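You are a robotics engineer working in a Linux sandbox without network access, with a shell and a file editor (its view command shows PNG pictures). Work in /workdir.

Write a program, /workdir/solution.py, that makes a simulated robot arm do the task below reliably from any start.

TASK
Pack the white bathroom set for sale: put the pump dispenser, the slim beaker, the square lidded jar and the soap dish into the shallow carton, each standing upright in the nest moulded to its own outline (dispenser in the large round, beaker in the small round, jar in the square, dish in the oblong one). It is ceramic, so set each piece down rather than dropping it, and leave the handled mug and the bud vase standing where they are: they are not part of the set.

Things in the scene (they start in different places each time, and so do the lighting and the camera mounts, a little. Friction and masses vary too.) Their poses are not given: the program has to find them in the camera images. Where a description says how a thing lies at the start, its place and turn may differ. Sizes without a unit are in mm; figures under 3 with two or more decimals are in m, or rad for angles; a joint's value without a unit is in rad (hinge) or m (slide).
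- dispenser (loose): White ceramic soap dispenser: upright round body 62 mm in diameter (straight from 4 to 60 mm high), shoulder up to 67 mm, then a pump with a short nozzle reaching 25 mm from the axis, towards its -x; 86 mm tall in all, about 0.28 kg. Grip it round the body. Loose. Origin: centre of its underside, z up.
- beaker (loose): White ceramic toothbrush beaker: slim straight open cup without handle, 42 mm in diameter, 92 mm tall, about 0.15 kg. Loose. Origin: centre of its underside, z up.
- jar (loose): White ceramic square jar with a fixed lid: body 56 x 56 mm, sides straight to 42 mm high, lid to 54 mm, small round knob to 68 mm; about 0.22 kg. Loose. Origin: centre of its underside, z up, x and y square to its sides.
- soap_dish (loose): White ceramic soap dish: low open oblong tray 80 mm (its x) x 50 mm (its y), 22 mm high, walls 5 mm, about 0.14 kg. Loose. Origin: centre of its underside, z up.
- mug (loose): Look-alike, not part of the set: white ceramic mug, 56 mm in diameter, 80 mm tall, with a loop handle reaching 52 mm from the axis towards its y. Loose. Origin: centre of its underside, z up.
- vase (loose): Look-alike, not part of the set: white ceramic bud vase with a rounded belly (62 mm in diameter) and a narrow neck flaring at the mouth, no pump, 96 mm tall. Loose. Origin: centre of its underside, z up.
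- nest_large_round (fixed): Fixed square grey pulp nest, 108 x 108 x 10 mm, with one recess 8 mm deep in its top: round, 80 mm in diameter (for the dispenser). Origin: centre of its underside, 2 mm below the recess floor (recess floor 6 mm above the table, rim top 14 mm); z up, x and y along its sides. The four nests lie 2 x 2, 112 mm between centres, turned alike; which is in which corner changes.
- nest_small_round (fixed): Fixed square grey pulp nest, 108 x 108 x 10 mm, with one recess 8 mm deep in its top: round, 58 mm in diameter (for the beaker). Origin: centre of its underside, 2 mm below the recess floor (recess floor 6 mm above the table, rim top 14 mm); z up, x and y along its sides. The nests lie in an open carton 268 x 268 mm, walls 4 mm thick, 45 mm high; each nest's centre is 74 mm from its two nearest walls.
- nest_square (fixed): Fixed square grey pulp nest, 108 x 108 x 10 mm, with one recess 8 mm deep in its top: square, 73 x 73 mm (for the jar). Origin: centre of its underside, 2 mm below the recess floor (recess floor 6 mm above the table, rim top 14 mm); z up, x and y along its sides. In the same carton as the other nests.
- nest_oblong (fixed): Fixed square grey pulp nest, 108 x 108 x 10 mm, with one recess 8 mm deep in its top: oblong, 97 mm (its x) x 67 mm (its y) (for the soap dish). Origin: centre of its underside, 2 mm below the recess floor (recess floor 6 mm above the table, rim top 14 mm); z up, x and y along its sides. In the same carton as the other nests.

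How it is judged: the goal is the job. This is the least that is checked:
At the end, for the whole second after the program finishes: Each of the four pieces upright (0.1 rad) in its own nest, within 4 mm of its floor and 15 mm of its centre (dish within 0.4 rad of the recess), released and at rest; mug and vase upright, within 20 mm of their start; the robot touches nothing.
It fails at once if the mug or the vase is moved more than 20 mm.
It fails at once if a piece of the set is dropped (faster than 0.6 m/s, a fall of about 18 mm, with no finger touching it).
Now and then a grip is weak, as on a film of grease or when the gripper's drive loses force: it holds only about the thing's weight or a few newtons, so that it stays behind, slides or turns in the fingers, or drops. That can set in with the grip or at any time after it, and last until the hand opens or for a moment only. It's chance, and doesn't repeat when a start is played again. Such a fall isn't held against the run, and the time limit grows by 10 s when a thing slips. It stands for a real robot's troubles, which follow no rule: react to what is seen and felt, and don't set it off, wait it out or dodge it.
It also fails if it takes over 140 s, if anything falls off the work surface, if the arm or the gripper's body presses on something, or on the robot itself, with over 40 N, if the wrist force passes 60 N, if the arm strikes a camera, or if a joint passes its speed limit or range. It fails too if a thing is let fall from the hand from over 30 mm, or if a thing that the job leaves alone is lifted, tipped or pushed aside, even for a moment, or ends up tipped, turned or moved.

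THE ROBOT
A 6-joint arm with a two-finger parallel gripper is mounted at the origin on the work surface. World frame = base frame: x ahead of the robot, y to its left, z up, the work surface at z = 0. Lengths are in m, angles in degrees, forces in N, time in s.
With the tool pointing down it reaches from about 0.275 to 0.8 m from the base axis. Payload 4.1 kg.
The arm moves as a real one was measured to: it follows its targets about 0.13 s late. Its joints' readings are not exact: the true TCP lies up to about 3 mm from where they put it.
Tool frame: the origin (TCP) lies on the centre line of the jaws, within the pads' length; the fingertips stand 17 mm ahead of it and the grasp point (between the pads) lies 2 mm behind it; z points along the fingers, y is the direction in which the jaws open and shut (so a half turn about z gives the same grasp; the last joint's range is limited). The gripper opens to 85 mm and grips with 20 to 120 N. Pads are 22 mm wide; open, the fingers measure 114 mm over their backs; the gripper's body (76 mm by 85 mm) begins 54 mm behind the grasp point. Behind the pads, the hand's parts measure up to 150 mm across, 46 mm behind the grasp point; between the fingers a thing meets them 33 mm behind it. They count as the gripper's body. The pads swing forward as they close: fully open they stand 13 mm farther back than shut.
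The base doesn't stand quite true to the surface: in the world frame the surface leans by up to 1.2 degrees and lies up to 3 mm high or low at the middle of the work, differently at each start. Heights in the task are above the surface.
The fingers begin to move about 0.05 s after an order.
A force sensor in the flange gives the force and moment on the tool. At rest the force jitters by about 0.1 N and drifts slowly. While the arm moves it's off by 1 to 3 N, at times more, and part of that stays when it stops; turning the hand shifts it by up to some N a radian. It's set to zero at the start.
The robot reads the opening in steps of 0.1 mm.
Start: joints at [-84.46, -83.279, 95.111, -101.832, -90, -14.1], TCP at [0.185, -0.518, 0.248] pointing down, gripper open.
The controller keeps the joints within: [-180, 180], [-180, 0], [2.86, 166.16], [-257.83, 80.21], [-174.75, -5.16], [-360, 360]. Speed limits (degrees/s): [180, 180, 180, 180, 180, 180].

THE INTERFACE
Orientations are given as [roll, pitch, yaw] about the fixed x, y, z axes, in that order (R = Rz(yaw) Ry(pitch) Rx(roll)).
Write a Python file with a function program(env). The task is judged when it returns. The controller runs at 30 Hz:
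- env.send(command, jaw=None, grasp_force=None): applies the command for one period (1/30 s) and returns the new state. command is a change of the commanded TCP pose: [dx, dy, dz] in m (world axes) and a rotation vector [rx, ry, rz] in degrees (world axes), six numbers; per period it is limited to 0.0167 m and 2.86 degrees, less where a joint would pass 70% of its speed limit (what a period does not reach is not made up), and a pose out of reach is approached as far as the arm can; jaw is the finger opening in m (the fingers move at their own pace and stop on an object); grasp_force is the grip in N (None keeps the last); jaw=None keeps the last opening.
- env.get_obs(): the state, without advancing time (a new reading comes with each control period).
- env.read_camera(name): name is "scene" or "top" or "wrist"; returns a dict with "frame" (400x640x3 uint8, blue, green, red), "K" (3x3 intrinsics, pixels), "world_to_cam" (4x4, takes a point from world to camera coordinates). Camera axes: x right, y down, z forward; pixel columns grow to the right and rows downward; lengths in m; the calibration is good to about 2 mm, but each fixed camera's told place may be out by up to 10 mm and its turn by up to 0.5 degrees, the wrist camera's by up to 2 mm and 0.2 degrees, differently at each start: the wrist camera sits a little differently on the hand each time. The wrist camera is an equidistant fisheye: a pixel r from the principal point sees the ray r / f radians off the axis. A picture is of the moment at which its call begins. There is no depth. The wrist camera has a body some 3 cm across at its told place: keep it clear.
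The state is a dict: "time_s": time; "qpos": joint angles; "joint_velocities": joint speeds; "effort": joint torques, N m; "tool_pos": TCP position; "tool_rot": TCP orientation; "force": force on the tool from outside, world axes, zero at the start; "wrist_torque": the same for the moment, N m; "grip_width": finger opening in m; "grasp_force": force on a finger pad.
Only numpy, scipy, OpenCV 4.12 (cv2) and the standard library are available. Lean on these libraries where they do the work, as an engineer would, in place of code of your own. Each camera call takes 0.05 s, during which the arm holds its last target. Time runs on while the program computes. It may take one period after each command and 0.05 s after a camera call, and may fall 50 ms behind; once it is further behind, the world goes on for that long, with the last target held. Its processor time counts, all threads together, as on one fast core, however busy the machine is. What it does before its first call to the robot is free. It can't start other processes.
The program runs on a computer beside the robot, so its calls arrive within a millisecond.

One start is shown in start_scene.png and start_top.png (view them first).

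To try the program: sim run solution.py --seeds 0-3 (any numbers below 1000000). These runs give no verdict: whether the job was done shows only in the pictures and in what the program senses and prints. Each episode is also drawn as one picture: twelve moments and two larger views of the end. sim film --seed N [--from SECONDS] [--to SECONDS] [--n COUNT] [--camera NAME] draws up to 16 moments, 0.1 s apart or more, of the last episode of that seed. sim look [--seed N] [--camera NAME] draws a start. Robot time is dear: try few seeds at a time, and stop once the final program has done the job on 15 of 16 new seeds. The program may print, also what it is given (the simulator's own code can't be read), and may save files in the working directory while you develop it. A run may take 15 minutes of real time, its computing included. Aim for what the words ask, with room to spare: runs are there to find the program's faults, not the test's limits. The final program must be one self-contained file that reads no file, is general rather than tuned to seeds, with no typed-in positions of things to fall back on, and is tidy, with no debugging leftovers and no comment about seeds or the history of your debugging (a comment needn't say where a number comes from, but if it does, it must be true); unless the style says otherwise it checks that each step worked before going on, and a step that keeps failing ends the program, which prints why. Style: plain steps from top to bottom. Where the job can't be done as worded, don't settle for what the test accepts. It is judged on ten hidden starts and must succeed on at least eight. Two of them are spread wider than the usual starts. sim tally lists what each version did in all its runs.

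View /workdir/start_scene.png

View /workdir/start_top.png

```bash
cd /workdir; ls -la; sim --help; nproc; python3 -c "import cv2,scipy,numpy,sys;print(cv2.__version__,scipy.__version__,numpy.__version__,sys.version)"; pip list 2>/dev/null
```

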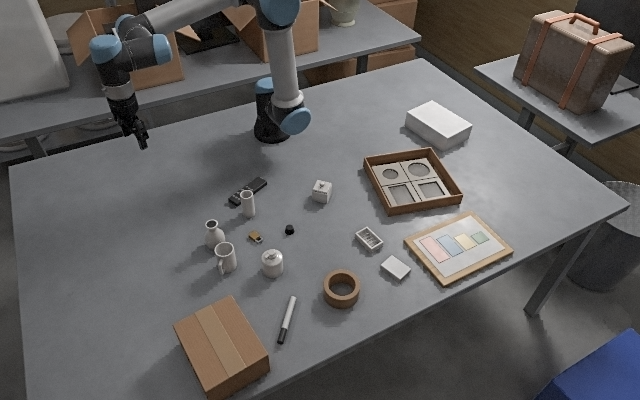

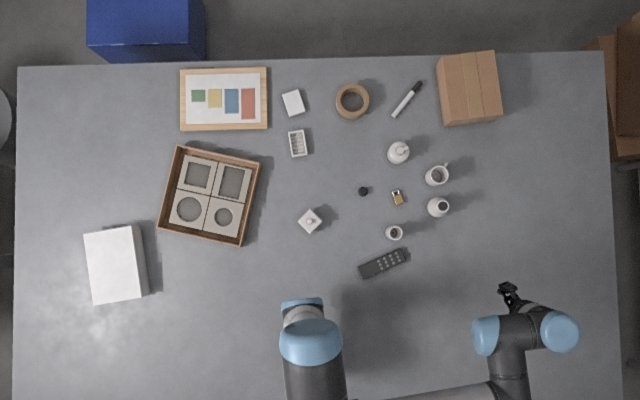

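```text
total 660
drwxr-xr-x  3 agent agent   4096 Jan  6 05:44 .
drwxr-xr-x 23 root  root    4096 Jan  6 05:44 ..
drwxr-xr-x  2 agent agent   4096 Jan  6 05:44 pics
-rw-r--r--  1 agent agent 354123 Jan  1  1970 start_scene.png
-rw-r--r--  1 agent agent 303573 Jan  1  1970 start_top.png
usage: sim [-h] {run,look,film,tally} ...

positional arguments:
  {run,look,film,tally}

options:
  -h, --help            show this help message and exit
4
4.12.0 1.16.1 2.3.5 3.13.15 (main, Aug  5 2026, 12:25:43) [GCC 15.3.0]
```

```bash
cd /workdir; sim run --help; sim look --help; sim film --help; sim tally --help; ls pics; for s in 1 2 3 4; do sim look --seed $s --camera top; done; sim look --seed 1 --camera wrist; ls pics
```

```text
usage: sim run [-h] [--seeds SEEDS] [--film] program

positional arguments:
  program

options:
  -h, --help     show this help message and exit
  --seeds SEEDS
  --film
usage: sim look [-h] [--seed SEED] [--camera CAMERA]

options:
  -h, --help       show this help message and exit
  --seed SEED
  --camera CAMERA
usage: sim film [-h] [--seed SEED] [--from START] [--to STOP] [--n N]
                [--camera CAMERA]

options:
  -h, --help       show this help message and exit
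  --seed SEED
  --from START
  --to STOP
  --n N
  --camera CAMERA
usage: sim tally [-h] [program]

positional arguments:
  program

options:
  -h, --help  show this help message and exit
picture: /workdir/pics/look_1.png
picture: /workdir/pics/look_2.png
picture: /workdir/pics/look_3.png
picture: /workdir/pics/look_4.png
picture: /workdir/pics/look_5.png
look_1.png
look_2.png
look_3.png
look_4.png
look_5.png
```

```bash
cd /workdir; for s in 5 6 7 8 9 10 11 12; do sim look --seed $s --camera top; done; python3 -c "
import cv2,numpy as np
for i in range(1,14): print(cv2.imread(f'pics/look_{i}.png').shape)
I=[cv2.imread(f'pics/look_{i}.png') for i in [1,2,3,4,6,7,8,9,10,11,12,13]]
cv2.imwrite('m1.png',np.vstack([np.hstack(I[i:i+2]) for i in (0,2,4)]))
cv2.imwrite('m2.png',np.vstack([np.hstack(I[i:i+2]) for i in (6,8,10)]))
"
```

View /workdir/m1.png

View /workdir/m2.png

View /workdir/pics/look_5.png

```text
picture: /workdir/pics/look_6.png
picture: /workdir/pics/look_7.png
picture: /workdir/pics/look_8.png
picture: /workdir/pics/look_9.png
picture: /workdir/pics/look_10.png
picture: /workdir/pics/look_11.png
picture: /workdir/pics/look_12.png
picture: /workdir/pics/look_13.png
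(400, 640, 3)
(400, 640, 3)
(400, 640, 3)
(400, 640, 3)
(400, 640, 3)
(400, 640, 3)
(400, 640, 3)
(400, 640, 3)
(400, 640, 3)
(400, 640, 3)
(400, 640, 3)
(400, 640, 3)
(400, 640, 3)
```

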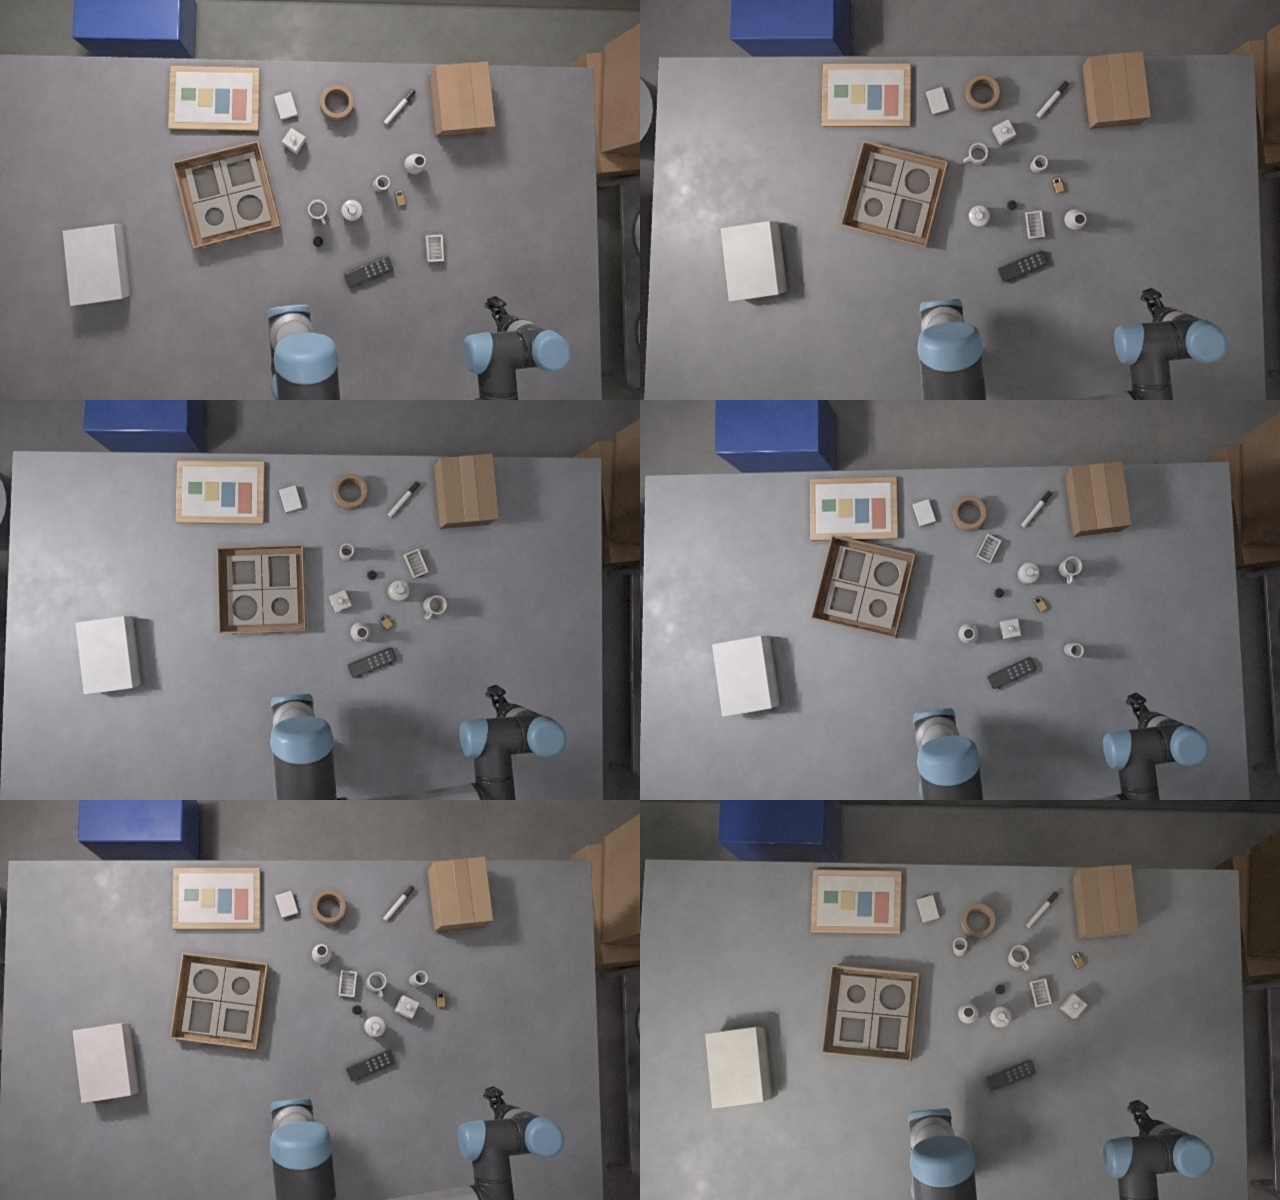

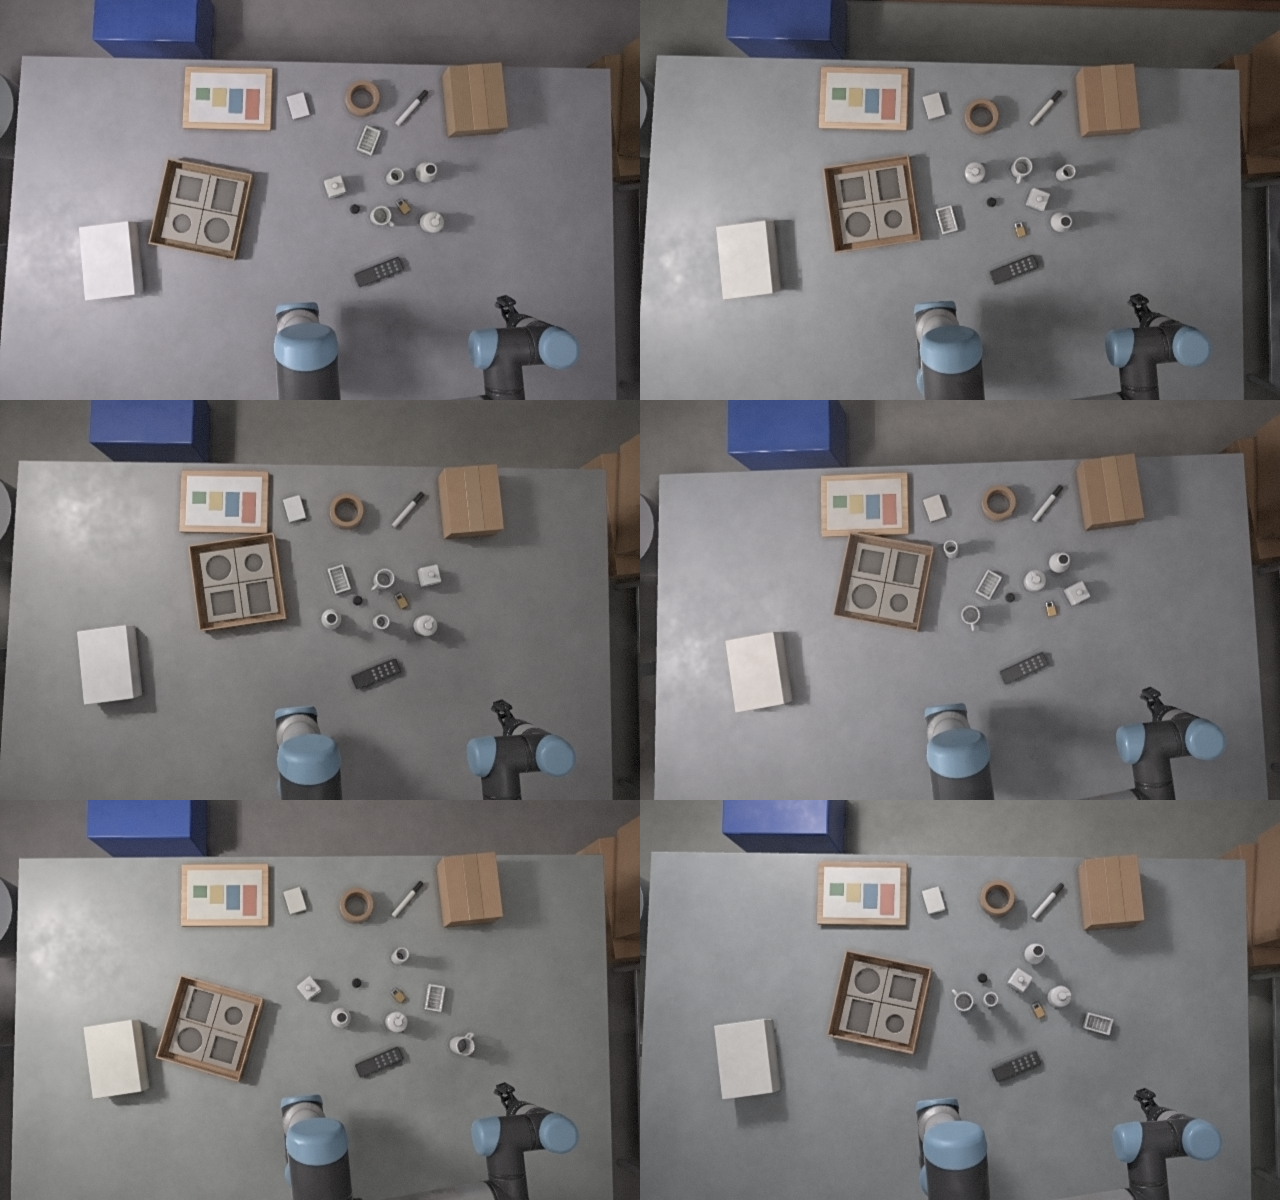

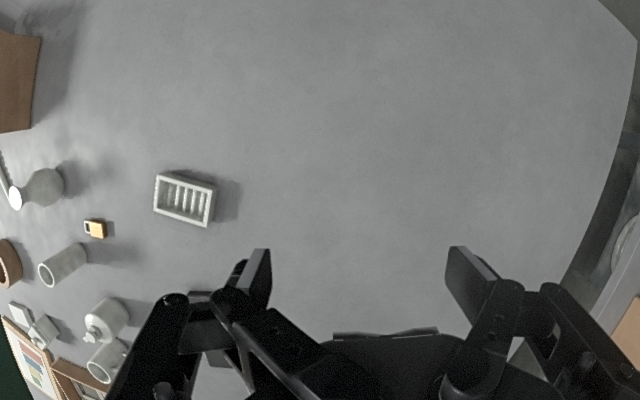

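```bash
mkdir -p /workdir/dev/data; cd /workdir; cat > dev/probe.py <<'E'
import numpy as np, pickle, time
from scipy.spatial.transform import Rotation as Ro
def program(env):
    np.set_printoptions(precision=4,suppress=True,linewidth=150)
    o=env.get_obs(); print(o)
    D=[]
    def snap(n):
        o=env.get_obs(); c=env.read_camera(n); D.append((n,c,o)); return c
    for n in ('top','scene','wrist'):
        c=snap(n); print(n,c['K'],np.linalg.inv(c['world_to_cam']),c.keys())
    p=np.array(o['tool_pos']); R=Ro.from_euler('xyz',o['tool_rot'],degrees=True)
    T=np.eye(4);T[:3,:3]=R.as_matrix();T[:3,3]=p
    print('cam in tool',np.linalg.inv(T)@np.linalg.inv(c['world_to_cam']))
    print(R.as_matrix())
    env.send([0]*6)
    pickle.dump(D,open('/workdir/dev/data/p0.pkl','wb'))
E
sim run dev/probe.py --seeds 1
```

```text
seed 1: ran (1.48 s)
  peaks (forces smoothed over 0.04 s; joint_speed as a share of its limit): {'wrist_N': 0.02, 'joint_speed': 0.0}
  printed:
    {'time_s': 0.0, 'qpos': array([ -84.4599,  -83.2794,   95.1108, -101.8322,  -90.0002,  -14.1003]), 'joint_velocities': array([-0.0198,  0.0355, -0.1626, -0.0094,  0.16  ,  0.1488]), 'effort': array([  0.4734, -27.9904, -22.681 ,  -2.5183,   0.0324,   0.0033]), 'tool_pos': array([ 0.1849, -0.518 ,  0.2483]), 'tool_rot': array([179.9996,  -0.0008, -70.3597]), 'force': array([0., 0., 0.]), 'wrist_torque': array([0.0074, 0.0049, 0.0028]), 'grasp_force': 0.0, 'grip_width': 0.085396}
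    top [[473.2751   0.     321.5485]
     [  0.     473.2751 200.2947]
     [  0.       0.       1.    ]] [[ 0.0148 -0.9987  0.0483  0.4252]
     [-0.9997 -0.0156 -0.0164 -0.0358]
     [ 0.0172 -0.048  -0.9987  1.4767]
     [ 0.      0.      0.      1.    ]] dict_keys(['frame', 'K', 'world_to_cam'])
    scene [[443.8862   0.     321.5421]
     [  0.     443.8862 207.5457]
     [  0.       0.       1.    ]] [[ 0.503   0.6058 -0.6165  1.411 ]
     [ 0.864  -0.3697  0.3418 -0.5623]
     [-0.0209 -0.7046 -0.7093  1.0517]
     [ 0.      0.      0.      1.    ]] dict_keys(['frame', 'K', 'world_to_cam'])
    wrist [[309.8244   0.     323.2493]
     [  0.     309.8244 198.5316]
     [  0.       0.       1.    ]] [[-0.9418 -0.324  -0.0902  0.2261]
     [-0.3363  0.9069  0.2539 -0.5757]
     [-0.0005  0.2694 -0.963   0.3742]
     [ 0.      0.      0.      1.    ]] dict_keys(['frame', 'K', 'world_to_cam'])
    cam in tool [[ 0.0002 -0.963  -0.2694  0.0682]
     [ 1.      0.0003 -0.0004 -0.0194]
     [ 0.0005 -0.2694  0.963  -0.1259]
     [ 0.      0.      0.      1.    ]]
    [[ 0.3361 -0.9418 -0.    ]
     [-0.9418 -0.3361 -0.    ]
     [ 0.      0.     -1.    ]]
seed 1 drawn, picture: /workdir/pics/film_1_1.png
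1 run
```

```bash
cd /workdir; cat > dev/probe.py <<'E'
import numpy as np, pickle, time, os
from scipy.spatial.transform import Rotation as Ro
def program(env):
    np.set_printoptions(precision=4,suppress=True,linewidth=150)
    o=env.get_obs()
    D=[]; L=[]
    def snap(n):
        o=env.get_obs(); c=env.read_camera(n); D.append((n,c,o)); return c
    for n in ('top','scene','wrist'): snap(n)
    S=dict(p=np.array(o['tool_pos']),R=Ro.from_euler('xyz',o['tool_rot'],degrees=True))
    def go(p,yaw,v=0.35,jaw=None):
        R=Ro.from_euler('xyz',[180,0,yaw],degrees=True)
        d=np.array(p)-S['p']; r=(R*S['R'].inv()).as_rotvec(degrees=True)
        n=int(30*max(1.57*np.linalg.norm(d)/v,1.57*np.linalg.norm(r)/80,0.4))+1
        s=np.diff((1-np.cos(np.linspace(0,np.pi,n+1)))/2)
        for k in s: L.append(env.send(np.r_[d*k,r*k],jaw=jaw))
        S['p']=np.array(p);S['R']=R
        for i in range(12): L.append(env.send([0]*6))
        o=L[-1]; print(o['time_s'],o['tool_pos']-p,o['tool_rot'],o['force'],o['joint_velocities'])
    for p,y in [((0.38,-0.36,0.2),0),((0.56,-0.34,0.2),0),((0.58,-0.15,0.2),0),((0.38,-0.15,0.2),0),((0.38,0.03,0.2),0),((0.58,0.03,0.2),0),((0.54,0.24,0.2),0),((0.40,0.24,0.2),0),((0.5,0.2,0.16),90),((0.48,-0.1,0.16),90)]:
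        go(p,y); snap('wrist')
    k=len([f for f in os.listdir('/workdir/dev/data') if f.startswith('s')])
    pickle.dump((D,L),open(f'/workdir/dev/data/s{int(D[0][1]["K"][0,0]*1000)}.pkl','wb'))
E
sim run dev/probe.py --seeds 1; sim run dev/probe.py --seeds 11-12 | grep seed; ls -ltr dev/data
```

```text
seed 1: ran (16.42 s)
  peaks (forces smoothed over 0.04 s; joint_speed as a share of its limit): {'wrist_N': 1.7, 'joint_speed': 0.47}
  printed:
    1.95 [-0. -0.  0.] [179.9999   0.001   -0.0034] [ 0.9369  4.2692 -0.0402] [-0.1411  0.0677  0.1166 -0.1427 -0.0446 -0.0629]
    3.2333 [-0.  0. -0.] [-179.9994    0.001     0.0028] [1.4395 4.9682 0.0801] [-0.0083  0.0684 -0.1756 -0.1278  0.0908  0.0994]
    4.55 [ 0. -0.  0.] [179.9997  -0.0001   0.0021] [ 0.8465  4.3776 -0.5943] [ 0.1188  0.166  -0.064  -0.0761  0.0497  0.0519]
    5.9 [ 0. -0.  0.] [179.9988  -0.0011  -0.0014] [1.7723 4.5121 0.4003] [ 0.0523  0.0389  0.0832  0.1124  0.0529 -0.0616]
    7.1833 [ 0. -0. -0.] [179.9997  -0.0001   0.0034] [ 1.778   3.6869 -0.0488] [ 0.0227  0.0428  0.0524  0.0309  0.095  -0.0832]
    8.5333 [-0.  0. -0.] [-179.9997    0.0025    0.0007] [0.7759 4.295  0.325 ] [-0.0965 -0.1459 -0.185  -0.0168  0.0808 -0.0328]
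    9.95 [ 0. -0. -0.] [-179.9998    0.0012    0.0021] [0.7183 4.2605 0.1368] [-0.0234  0.0395  0.0864  0.0608  0.0019  0.1446]
    11.0333 [0. 0. 0.] [-179.9991   -0.0014    0.0021] [2.7041 5.2185 0.0728] [ 0.0501  0.0321  0.0074  0.0446 -0.1648  0.0145]
    13.25 [-0.  0. -0.] [179.9997   0.0009  89.9968] [-3.5801  7.0136  0.4895] [-0.0082  0.1728  0.0966  0.0427  0.1675 -0.0894]
    15.0667 [ 0.  0. -0.] [179.9999   0.0003  89.9988] [-3.5826  8.0869  0.1154] [-0.127   0.0492  0.0145  0.1167 -0.0023 -0.0208]
seed 1 drawn, picture: /workdir/pics/film_2_1.png
1 run
seed 11: ran (16.42 s)
seed 12: ran (16.42 s)
seed 11 drawn, picture: /workdir/pics/film_4_11.png
seed 12 drawn, picture: /workdir/pics/film_4_12.png
total 12232
-rw-r--r-- 1 agent agent  2306772 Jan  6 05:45 p0.pkl
-rw-r--r-- 1 agent agent 10212509 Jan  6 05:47 s473275.pkl
```

```bash
cd /workdir; cat > dev/show.py <<'E'
import pickle,sys,cv2,numpy as np
D=pickle.load(open(sys.argv[1],'rb'))[0]
idx=[int(i) for i in sys.argv[2].split(',')]
I=[D[i][1]['frame'] for i in idx]
if len(I)%2:I.append(I[0]*0)
cv2.imwrite('/workdir/v.png',np.vstack([np.hstack(I[i:i+2]) for i in range(0,len(I),2)]))
E
python3 dev/show.py dev/data/s473275.pkl 0,3,4,5,6,7; cp v.png v1.png;python3 dev/show.py dev/data/s473275.pkl 8,9,10,11,12,1
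```

View /workdir/v1.png

View /workdir/v.png

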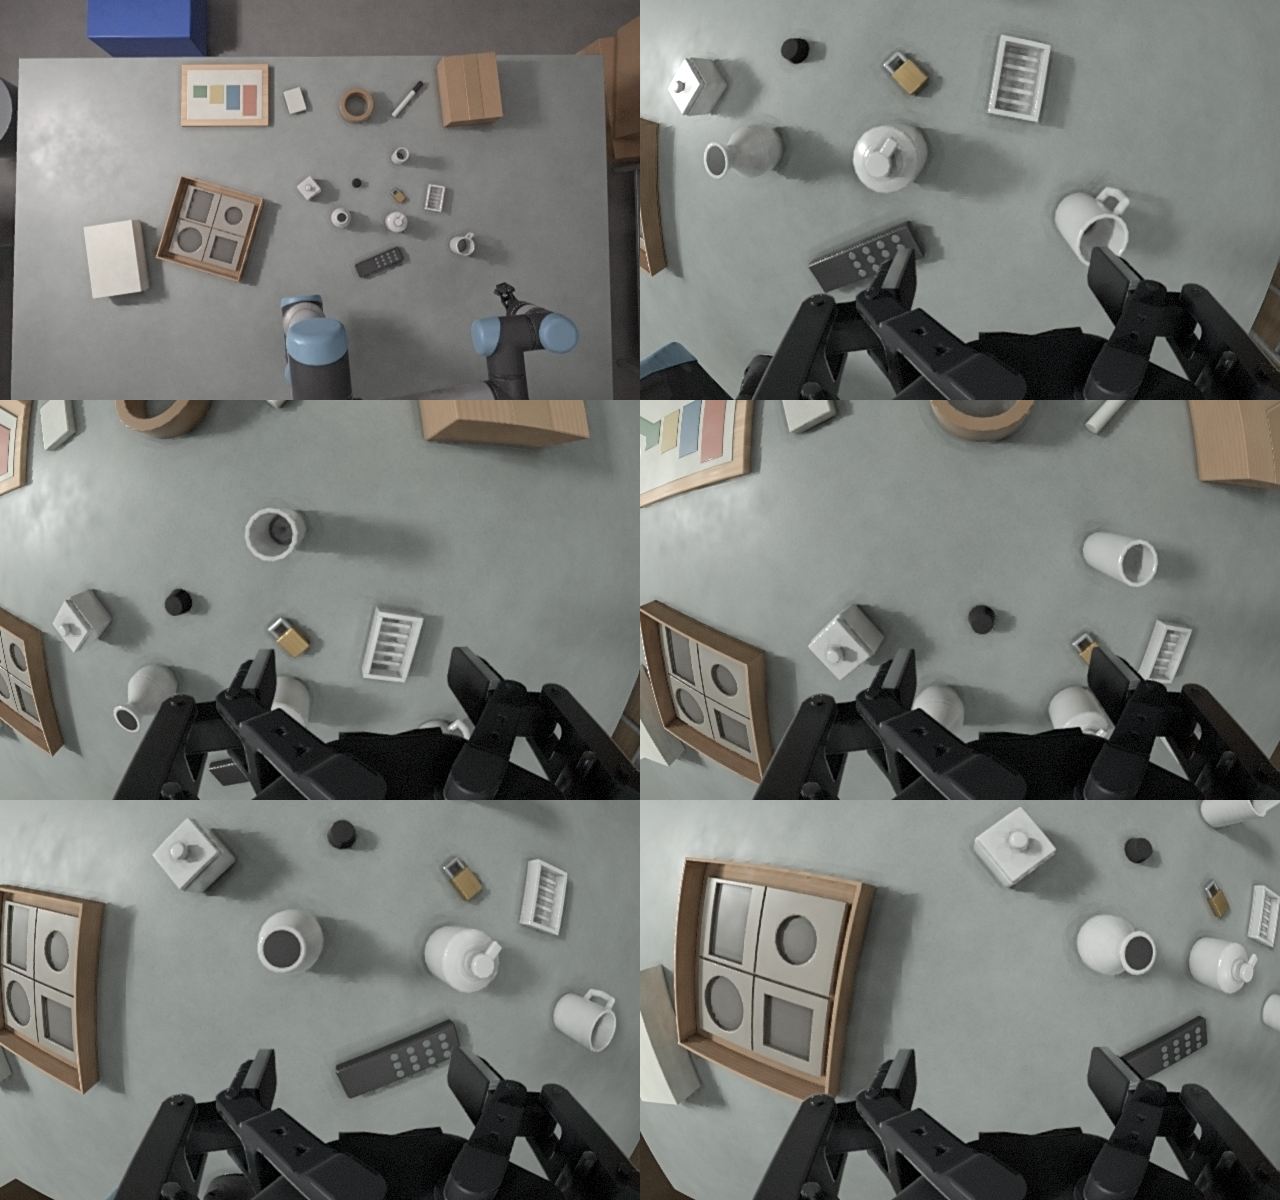

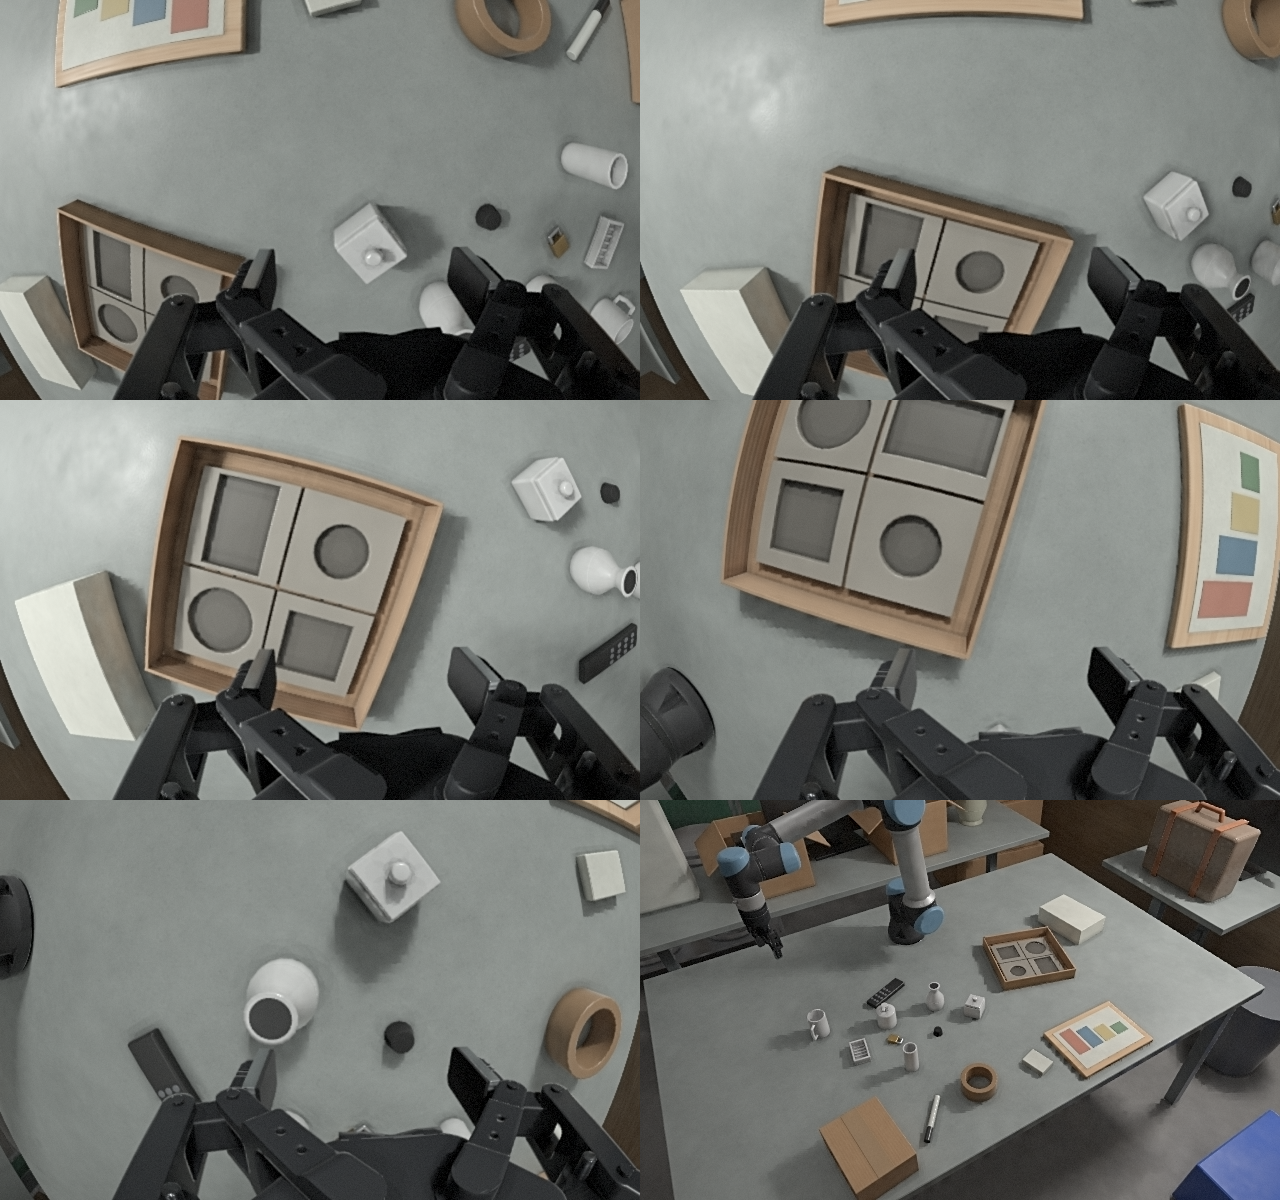

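```bash
cd /workdir; mv dev/data/s473275.pkl dev/data/a11.pkl; python3 -c "
import pickle,cv2,numpy as np
D=pickle.load(open('dev/data/a11.pkl','rb'))[0]
C=[(3,250,155),(3,380,80),(3,452,222),(3,100,150),(6,195,55),(6,290,140),(6,462,158),(7,478,145),(7,582,165),(4,275,135),(4,392,243),(10,548,88)]
T=[]
for i,u,v in C:
    f=cv2.copyMakeBorder(D[i][1]['frame'],60,60,60,60,0)
    T.append(cv2.resize(f[v+5:v+115,u+5:u+115],None,fx=3.5,fy=3.5,interpolation=cv2.INTER_CUBIC))
cv2.imwrite('v.png',np.vstack([np.hstack(T[i:i+4]) for i in (0,4,8)]))
"
```

View /workdir/v.png

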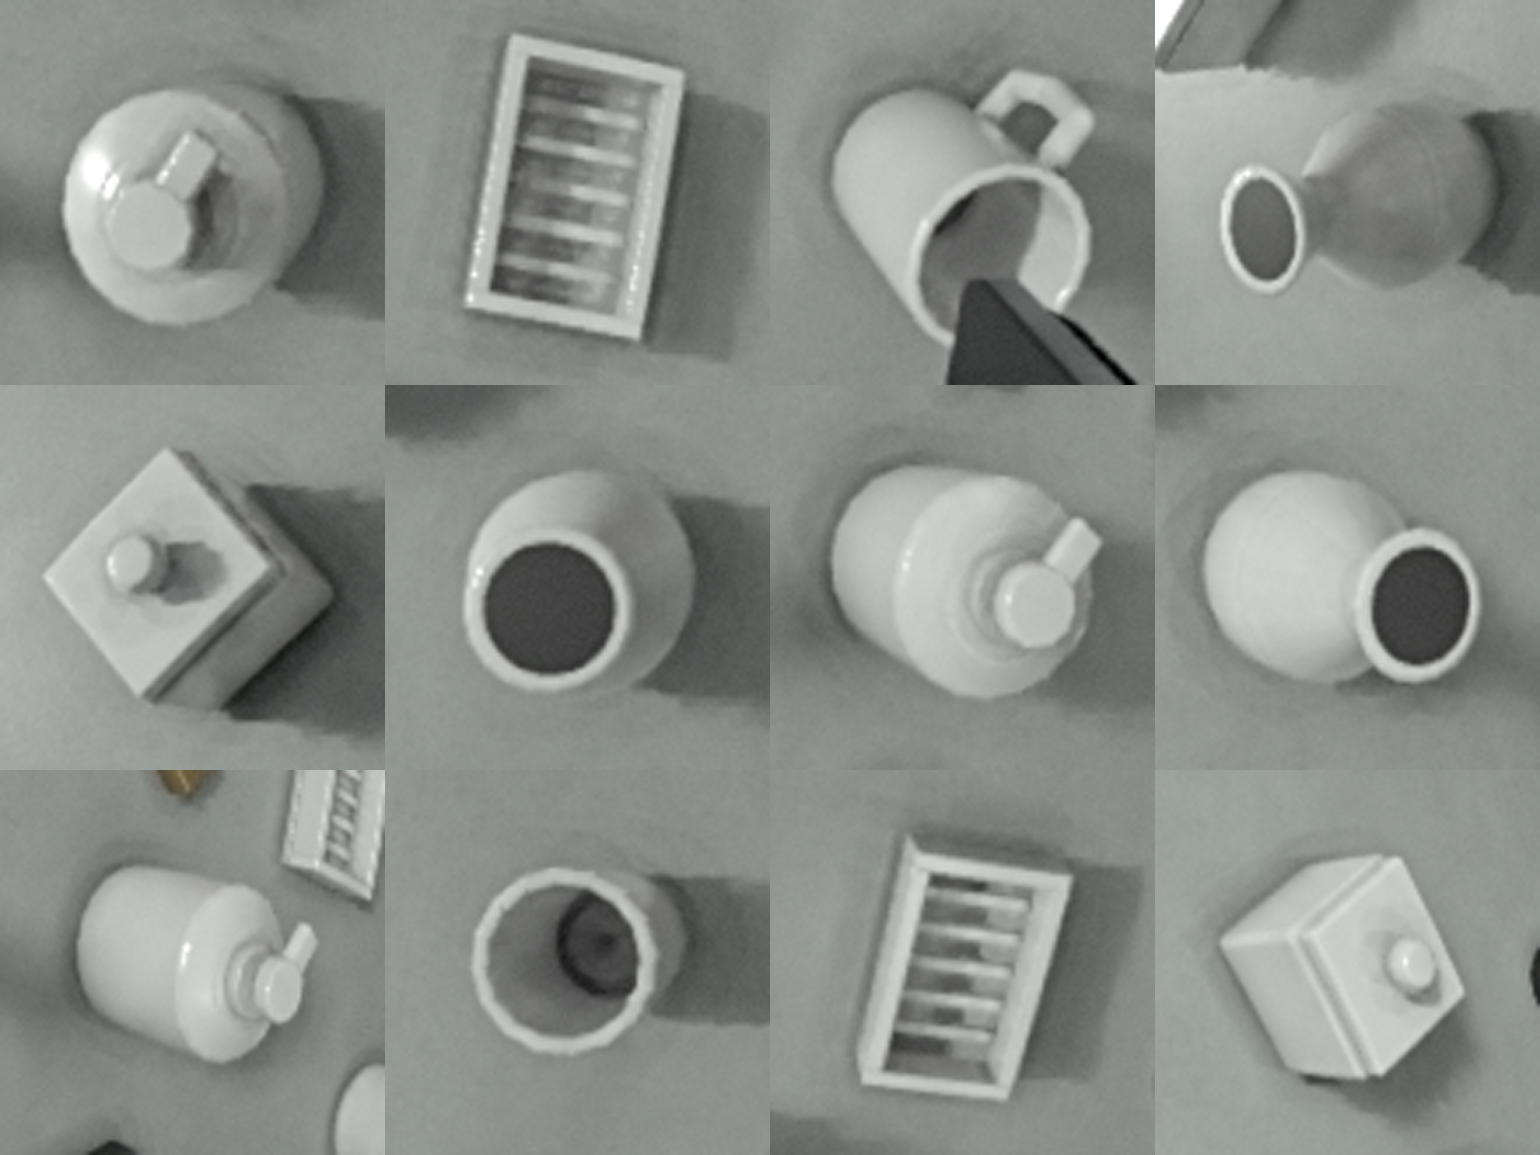

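```bash
cd /workdir; mkdir -p dev/tops; i=1; for k in 1 2 3 4 6 7 8 9 10 11 12 13; do cp pics/look_$k.png dev/tops/t$i.png; i=$((i+1)); done; cp start_top.png dev/tops/t0.png
for s in $(seq 13 47); do f=$(sim look --seed $s --camera top | sed 's/picture: //'); mv $f dev/tops/t$s.png; done; python3 -c "
import cv2,numpy as np
I=[cv2.imread(f'dev/tops/t{i}.png')[40:310,120:520] for i in range(13,48)]
cv2.imwrite('m1.png',np.vstack([np.hstack(I[i:i+5]) for i in range(0,35,5)]))"
```

View /workdir/m1.png

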